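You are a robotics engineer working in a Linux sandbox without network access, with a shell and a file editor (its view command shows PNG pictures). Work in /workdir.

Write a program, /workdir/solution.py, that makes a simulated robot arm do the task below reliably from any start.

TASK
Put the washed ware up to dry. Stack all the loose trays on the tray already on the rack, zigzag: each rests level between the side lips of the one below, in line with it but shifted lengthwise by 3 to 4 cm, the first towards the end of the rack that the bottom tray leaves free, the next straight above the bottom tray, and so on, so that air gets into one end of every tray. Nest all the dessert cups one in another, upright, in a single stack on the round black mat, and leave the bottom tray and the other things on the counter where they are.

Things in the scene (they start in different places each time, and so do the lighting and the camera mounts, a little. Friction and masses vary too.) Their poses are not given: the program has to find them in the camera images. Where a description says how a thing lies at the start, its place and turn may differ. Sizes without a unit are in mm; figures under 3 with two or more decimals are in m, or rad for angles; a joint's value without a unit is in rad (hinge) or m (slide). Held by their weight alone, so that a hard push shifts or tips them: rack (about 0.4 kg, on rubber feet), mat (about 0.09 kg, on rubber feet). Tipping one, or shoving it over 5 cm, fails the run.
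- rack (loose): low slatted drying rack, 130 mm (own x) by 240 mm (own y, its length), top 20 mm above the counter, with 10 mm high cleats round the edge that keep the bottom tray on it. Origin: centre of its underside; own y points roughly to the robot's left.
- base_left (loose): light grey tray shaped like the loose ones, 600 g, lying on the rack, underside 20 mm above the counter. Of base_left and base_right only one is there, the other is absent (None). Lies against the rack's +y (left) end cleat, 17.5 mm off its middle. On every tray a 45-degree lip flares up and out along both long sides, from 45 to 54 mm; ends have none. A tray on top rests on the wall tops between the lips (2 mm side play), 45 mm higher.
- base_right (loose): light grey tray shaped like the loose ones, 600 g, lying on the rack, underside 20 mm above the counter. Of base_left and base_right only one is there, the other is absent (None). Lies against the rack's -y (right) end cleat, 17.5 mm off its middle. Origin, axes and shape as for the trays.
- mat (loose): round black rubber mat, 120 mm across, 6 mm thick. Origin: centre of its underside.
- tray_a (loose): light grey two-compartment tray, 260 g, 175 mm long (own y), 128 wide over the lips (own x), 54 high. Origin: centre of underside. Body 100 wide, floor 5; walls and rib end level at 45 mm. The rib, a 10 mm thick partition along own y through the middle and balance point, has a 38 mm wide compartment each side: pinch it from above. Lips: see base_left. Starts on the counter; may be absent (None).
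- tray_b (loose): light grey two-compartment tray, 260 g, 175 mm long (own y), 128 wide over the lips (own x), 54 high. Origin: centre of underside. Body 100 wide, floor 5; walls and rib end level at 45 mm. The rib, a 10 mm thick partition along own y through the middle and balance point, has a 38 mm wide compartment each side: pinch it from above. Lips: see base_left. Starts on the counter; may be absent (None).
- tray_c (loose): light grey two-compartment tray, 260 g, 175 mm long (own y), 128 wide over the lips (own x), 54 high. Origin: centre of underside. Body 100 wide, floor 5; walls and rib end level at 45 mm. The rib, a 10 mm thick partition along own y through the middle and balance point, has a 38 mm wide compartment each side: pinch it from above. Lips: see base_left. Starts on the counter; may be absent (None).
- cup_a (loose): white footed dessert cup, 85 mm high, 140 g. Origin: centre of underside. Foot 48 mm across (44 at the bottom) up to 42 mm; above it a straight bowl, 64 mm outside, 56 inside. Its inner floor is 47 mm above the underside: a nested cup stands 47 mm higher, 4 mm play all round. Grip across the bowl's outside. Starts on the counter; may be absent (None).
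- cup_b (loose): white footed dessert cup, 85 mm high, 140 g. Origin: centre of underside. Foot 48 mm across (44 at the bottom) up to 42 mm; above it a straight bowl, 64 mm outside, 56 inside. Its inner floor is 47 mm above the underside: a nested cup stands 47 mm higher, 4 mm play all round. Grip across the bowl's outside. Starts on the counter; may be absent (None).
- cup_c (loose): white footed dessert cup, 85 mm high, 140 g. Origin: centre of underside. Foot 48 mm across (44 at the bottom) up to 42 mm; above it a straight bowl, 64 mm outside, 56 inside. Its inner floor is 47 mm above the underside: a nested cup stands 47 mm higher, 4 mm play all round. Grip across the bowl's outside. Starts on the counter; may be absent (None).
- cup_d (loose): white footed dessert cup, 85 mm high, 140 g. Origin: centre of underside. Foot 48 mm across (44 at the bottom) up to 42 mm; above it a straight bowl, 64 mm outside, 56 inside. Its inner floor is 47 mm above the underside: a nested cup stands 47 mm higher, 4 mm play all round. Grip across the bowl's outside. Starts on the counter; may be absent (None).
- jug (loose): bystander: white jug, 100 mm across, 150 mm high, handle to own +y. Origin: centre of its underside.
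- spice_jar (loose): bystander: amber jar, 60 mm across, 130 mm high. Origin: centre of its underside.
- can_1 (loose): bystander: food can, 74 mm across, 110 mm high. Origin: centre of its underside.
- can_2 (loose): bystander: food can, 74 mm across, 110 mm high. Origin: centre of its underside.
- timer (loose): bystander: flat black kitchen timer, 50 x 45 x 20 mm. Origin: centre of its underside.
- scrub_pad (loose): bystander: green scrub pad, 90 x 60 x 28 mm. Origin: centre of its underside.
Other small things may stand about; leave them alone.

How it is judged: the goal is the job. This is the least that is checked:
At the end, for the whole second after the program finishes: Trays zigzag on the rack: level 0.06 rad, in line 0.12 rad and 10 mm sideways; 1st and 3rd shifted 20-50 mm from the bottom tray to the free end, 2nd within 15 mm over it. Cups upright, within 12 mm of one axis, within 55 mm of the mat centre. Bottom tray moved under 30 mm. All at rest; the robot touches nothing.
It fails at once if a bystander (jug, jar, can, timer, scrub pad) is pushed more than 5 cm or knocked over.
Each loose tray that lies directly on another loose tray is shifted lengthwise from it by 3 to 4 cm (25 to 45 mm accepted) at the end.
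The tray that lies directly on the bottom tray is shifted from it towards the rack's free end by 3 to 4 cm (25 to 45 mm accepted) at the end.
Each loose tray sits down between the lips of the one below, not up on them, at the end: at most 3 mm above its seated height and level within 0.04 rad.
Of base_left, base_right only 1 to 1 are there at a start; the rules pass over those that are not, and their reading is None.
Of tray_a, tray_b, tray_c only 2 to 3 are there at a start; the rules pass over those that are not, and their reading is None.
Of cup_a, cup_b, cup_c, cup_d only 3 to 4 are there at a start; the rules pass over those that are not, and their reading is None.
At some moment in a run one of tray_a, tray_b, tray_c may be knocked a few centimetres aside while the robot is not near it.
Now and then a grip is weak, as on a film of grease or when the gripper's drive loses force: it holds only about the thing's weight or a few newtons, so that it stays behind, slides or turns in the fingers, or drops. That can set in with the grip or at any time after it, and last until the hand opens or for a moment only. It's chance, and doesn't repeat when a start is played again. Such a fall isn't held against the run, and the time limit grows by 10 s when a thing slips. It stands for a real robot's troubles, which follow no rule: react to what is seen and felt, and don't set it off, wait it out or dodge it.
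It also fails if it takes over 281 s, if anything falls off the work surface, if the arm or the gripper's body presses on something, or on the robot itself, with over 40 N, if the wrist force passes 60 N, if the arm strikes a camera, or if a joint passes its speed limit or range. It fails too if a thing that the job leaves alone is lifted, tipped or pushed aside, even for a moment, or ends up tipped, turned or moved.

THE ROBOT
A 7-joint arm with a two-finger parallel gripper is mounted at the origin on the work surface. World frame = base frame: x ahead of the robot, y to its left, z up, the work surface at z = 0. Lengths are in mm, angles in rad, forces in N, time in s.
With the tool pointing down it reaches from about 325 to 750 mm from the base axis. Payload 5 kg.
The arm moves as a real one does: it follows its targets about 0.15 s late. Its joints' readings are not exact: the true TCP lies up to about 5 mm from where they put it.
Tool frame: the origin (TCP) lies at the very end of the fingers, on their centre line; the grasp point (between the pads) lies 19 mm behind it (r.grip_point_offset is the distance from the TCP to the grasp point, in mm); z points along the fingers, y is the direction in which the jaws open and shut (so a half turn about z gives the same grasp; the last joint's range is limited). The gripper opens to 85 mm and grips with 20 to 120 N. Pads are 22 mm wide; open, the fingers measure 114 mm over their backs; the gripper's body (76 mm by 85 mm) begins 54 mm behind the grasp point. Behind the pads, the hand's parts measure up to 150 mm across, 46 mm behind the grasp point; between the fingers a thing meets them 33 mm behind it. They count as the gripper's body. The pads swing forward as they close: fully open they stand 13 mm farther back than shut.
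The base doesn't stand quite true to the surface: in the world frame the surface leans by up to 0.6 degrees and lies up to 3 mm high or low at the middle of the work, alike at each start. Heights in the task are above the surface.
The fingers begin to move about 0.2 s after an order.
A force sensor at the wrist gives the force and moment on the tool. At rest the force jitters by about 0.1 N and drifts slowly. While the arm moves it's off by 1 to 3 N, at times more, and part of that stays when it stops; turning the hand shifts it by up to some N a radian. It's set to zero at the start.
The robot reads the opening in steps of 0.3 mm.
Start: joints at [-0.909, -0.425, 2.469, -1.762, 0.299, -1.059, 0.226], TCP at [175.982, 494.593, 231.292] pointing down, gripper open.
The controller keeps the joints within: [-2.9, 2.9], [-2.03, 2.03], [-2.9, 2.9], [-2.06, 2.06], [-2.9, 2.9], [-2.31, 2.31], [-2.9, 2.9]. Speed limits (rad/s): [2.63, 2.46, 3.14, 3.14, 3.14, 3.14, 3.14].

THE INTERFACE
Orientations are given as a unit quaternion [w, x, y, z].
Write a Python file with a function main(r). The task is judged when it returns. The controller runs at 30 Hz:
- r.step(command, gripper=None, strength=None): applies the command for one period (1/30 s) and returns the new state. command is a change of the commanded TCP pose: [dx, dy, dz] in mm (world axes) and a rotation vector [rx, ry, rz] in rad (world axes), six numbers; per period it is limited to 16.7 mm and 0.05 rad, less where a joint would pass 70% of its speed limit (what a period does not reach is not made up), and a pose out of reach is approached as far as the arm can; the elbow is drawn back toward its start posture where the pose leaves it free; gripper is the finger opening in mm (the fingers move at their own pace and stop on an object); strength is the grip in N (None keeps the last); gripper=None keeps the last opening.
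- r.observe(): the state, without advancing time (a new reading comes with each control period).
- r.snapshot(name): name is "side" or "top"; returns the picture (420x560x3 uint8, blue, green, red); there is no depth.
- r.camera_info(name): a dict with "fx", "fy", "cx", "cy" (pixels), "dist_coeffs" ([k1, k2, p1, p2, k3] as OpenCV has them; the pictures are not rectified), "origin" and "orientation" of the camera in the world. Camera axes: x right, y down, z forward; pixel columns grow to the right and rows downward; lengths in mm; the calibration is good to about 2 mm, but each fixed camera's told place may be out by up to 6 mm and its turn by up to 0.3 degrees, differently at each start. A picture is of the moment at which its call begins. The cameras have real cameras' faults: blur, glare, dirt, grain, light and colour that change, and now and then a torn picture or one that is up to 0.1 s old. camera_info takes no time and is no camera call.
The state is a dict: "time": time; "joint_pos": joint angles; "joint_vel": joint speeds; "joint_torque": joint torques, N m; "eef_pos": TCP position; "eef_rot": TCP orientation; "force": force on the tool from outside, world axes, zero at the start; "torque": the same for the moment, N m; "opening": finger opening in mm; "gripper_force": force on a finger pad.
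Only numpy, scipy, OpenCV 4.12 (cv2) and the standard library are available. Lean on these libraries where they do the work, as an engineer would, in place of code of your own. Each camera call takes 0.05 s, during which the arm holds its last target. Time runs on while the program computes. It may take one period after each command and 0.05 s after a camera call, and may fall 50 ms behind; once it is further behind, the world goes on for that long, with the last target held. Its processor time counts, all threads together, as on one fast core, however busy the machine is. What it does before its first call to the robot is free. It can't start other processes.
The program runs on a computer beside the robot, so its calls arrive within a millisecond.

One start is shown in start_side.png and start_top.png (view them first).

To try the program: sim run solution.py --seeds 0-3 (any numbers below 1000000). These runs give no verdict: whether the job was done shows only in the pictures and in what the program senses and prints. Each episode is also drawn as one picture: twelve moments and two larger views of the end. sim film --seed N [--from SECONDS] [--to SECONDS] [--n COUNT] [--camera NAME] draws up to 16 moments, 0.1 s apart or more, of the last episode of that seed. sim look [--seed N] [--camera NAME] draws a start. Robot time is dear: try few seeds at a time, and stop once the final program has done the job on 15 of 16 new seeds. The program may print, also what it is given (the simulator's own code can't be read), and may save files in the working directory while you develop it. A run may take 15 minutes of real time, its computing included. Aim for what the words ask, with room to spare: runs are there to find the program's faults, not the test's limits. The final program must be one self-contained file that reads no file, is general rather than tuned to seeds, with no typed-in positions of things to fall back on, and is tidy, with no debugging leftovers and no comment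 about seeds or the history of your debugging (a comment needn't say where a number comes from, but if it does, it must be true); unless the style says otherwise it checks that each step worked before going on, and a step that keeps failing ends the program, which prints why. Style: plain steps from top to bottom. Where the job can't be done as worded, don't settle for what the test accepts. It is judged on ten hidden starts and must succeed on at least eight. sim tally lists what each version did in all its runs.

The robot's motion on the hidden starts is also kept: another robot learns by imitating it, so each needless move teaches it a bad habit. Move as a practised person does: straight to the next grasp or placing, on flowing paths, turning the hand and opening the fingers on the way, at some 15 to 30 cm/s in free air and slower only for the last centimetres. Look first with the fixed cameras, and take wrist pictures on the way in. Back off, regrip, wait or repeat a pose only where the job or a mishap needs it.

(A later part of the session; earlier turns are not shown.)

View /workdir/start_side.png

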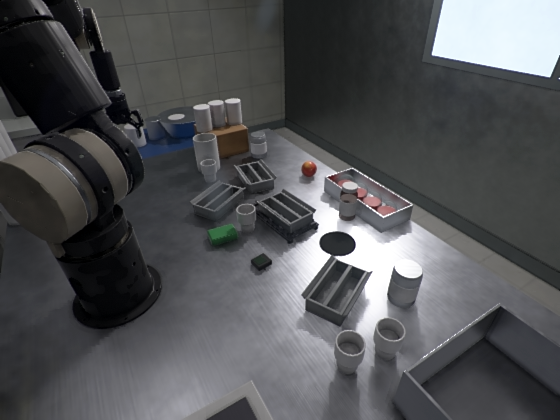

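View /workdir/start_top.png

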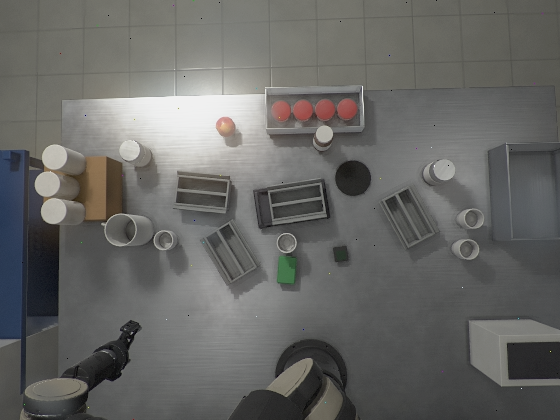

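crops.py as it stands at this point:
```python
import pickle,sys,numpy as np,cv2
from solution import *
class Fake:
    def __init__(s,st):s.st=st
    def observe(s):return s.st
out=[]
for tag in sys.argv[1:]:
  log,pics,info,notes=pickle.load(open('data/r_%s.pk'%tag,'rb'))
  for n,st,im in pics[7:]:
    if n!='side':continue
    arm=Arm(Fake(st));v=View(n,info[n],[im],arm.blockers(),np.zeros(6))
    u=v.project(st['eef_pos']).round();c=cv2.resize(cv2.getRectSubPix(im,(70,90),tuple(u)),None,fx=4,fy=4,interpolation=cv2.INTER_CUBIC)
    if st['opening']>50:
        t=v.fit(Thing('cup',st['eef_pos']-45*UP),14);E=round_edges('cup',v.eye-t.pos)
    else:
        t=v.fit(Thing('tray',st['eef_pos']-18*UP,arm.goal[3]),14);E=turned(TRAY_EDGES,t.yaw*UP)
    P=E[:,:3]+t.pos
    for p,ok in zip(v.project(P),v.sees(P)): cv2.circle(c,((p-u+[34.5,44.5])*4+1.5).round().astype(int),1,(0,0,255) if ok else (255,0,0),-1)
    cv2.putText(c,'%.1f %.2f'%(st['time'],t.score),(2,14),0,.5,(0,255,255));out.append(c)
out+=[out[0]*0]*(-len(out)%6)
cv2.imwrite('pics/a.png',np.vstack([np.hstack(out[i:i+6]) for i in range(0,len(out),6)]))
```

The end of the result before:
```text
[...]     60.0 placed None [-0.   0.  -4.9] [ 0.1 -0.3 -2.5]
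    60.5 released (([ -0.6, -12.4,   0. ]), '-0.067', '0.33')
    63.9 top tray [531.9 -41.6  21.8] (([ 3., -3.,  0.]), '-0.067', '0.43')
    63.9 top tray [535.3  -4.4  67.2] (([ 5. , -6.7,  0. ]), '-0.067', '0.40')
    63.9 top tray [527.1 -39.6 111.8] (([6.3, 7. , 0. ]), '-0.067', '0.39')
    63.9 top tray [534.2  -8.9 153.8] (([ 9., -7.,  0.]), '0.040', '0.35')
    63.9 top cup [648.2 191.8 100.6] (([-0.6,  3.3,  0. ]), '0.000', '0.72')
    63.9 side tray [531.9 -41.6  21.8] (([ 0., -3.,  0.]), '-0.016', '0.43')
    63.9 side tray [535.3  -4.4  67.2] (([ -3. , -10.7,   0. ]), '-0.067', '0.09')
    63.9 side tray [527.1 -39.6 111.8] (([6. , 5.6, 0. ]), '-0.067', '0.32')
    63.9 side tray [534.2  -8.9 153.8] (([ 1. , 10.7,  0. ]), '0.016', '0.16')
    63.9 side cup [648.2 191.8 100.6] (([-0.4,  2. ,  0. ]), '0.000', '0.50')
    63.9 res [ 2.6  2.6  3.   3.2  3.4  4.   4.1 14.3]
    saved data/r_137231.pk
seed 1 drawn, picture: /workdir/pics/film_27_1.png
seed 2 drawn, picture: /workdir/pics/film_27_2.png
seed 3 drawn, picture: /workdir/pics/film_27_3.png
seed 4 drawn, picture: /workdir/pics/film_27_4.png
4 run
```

View /workdir/pics/film_27_3.png

View /workdir/pics/film_27_4.png

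View /workdir/pics/film_27_2.png

```bash
cd /workdir; python3 crops.py 134970 137231; sim tally
```

View /workdir/pics/a.png

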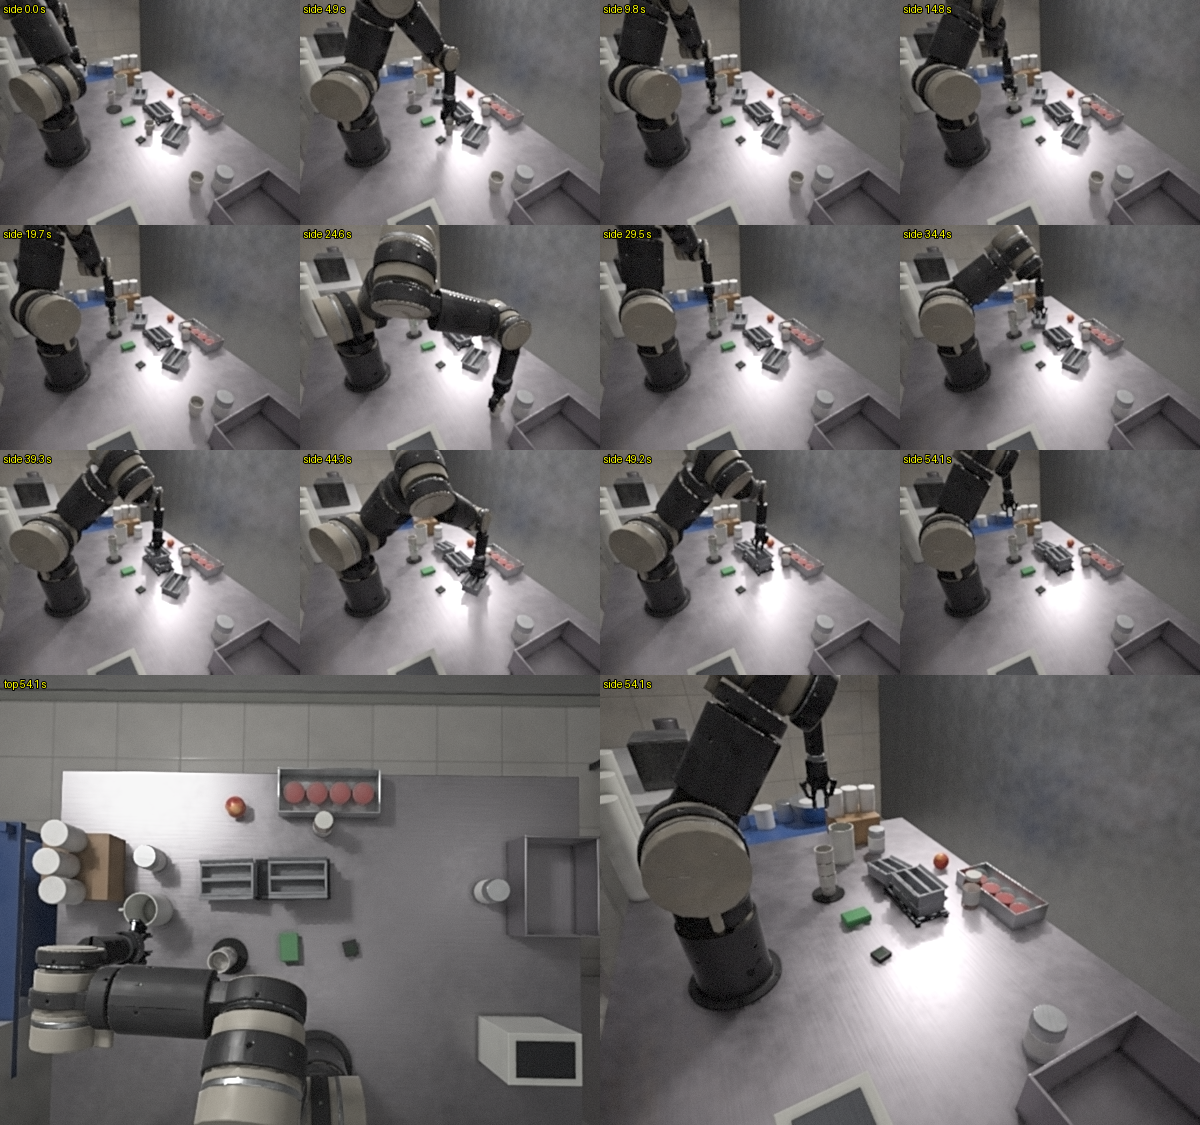

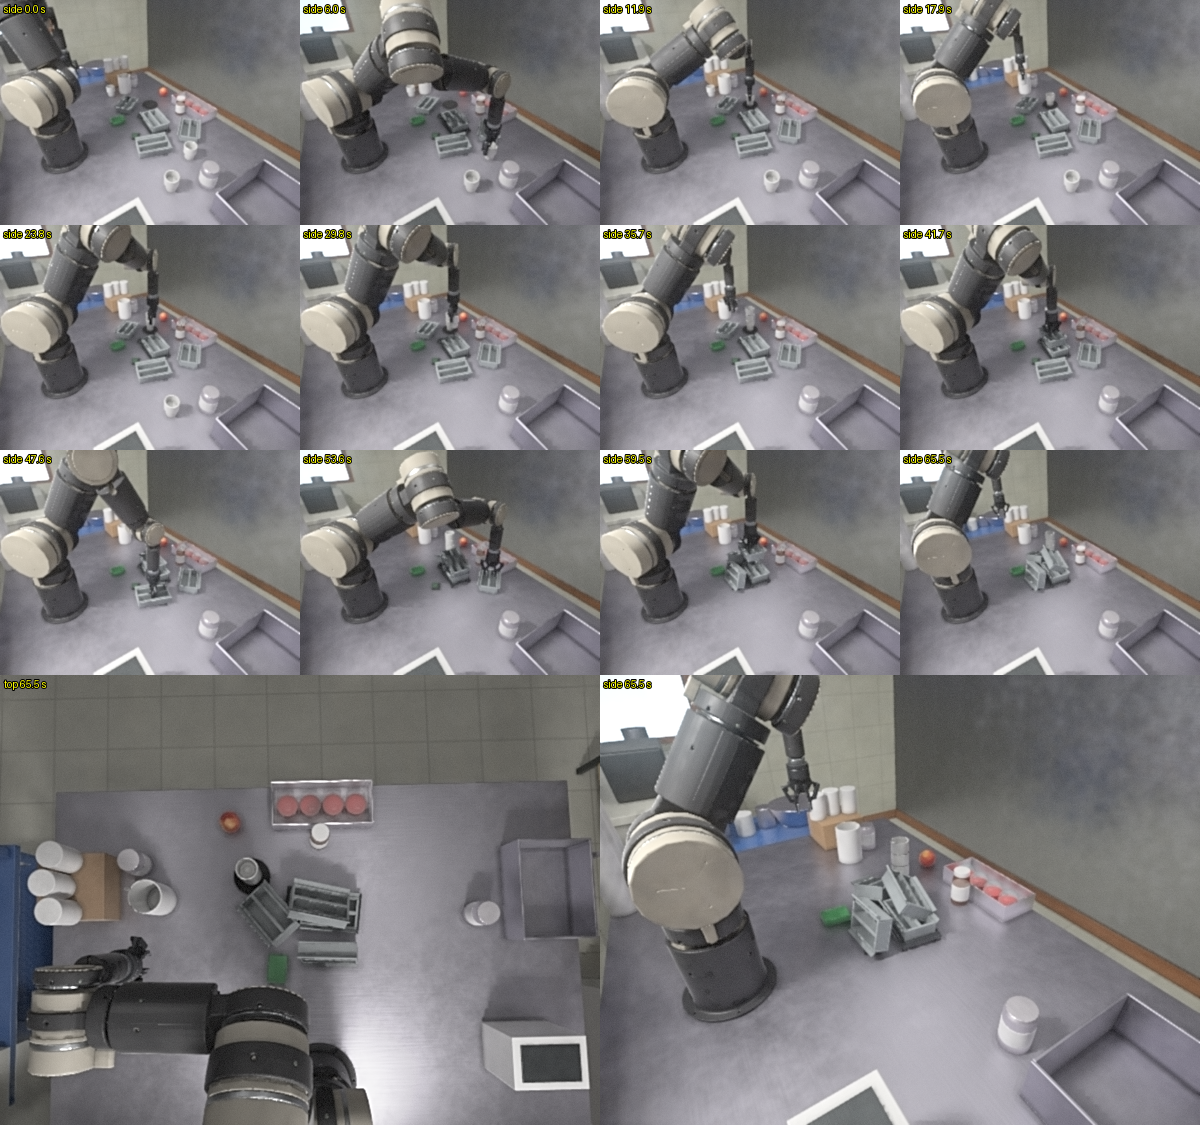

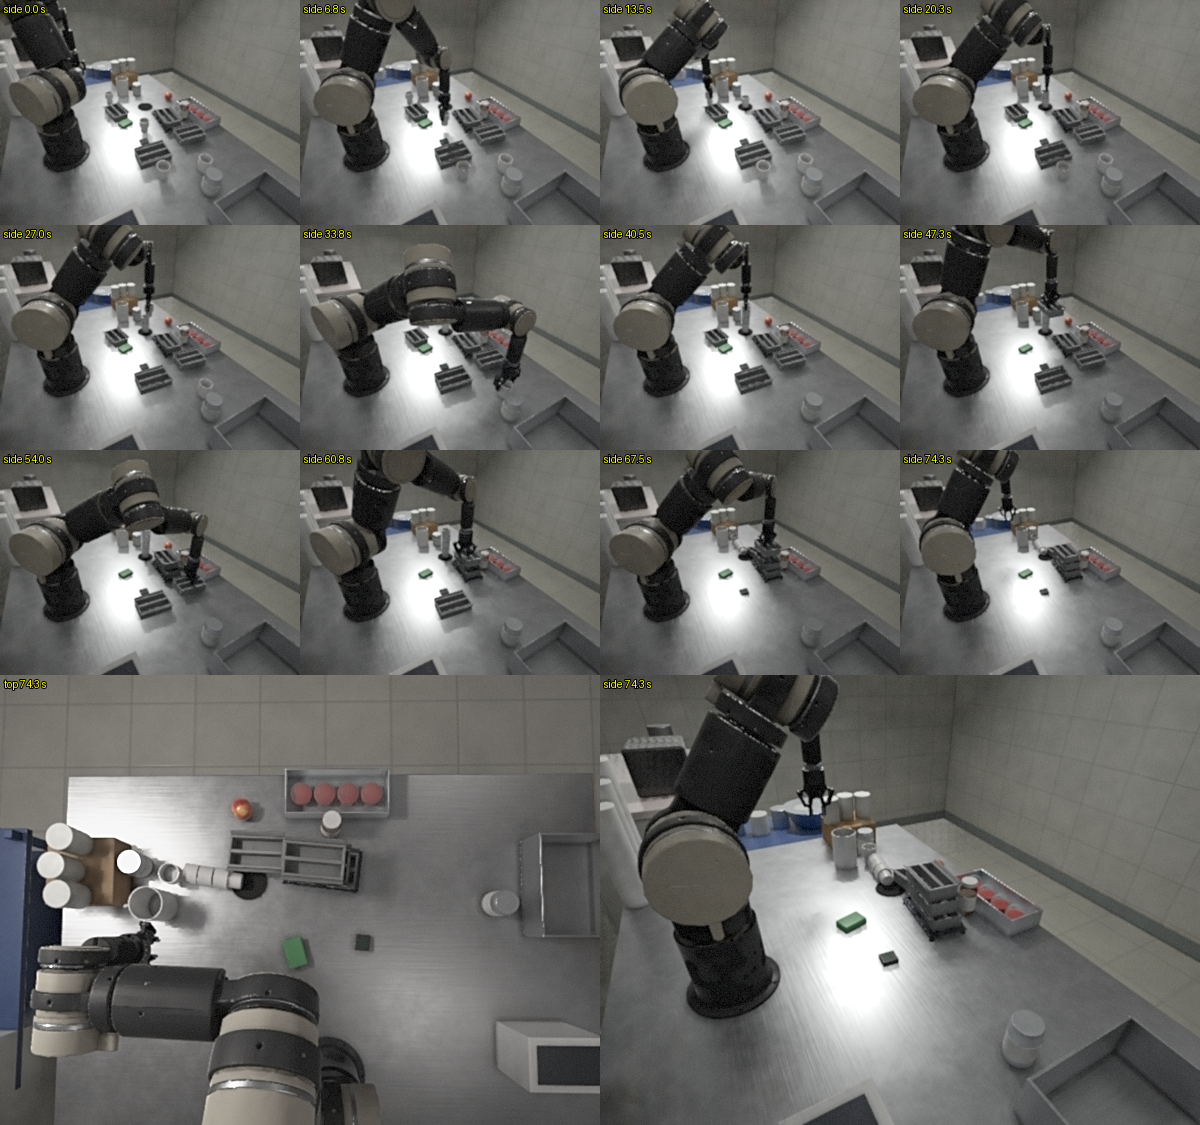

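```text
version 1, grab.py: 4 runs, on seeds 0-3; peak wrist force 0 N, highest fall 0 mm, largest shift of a thing to be left alone 0 mm
version 2, grab.py: 16 runs, on seeds 4-19; peak wrist force 0 N, highest fall 0 mm, largest shift of a thing to be left alone 0 mm
version 3, explore.py: 1 runs, on seeds 0; peak wrist force 7 N, highest fall 0 mm, largest shift of a thing to be left alone 0 mm
version 4, exp.py: 2 runs, on seeds 0-1; peak wrist force 60 N, highest fall 0 mm, largest shift of a thing to be left alone 38 mm
version 5, exp.py: 4 runs, on seeds 1-4; peak wrist force 35 N, highest fall 27 mm, largest shift of a thing to be left alone 137 mm
The program as it stands hasn't run.
```

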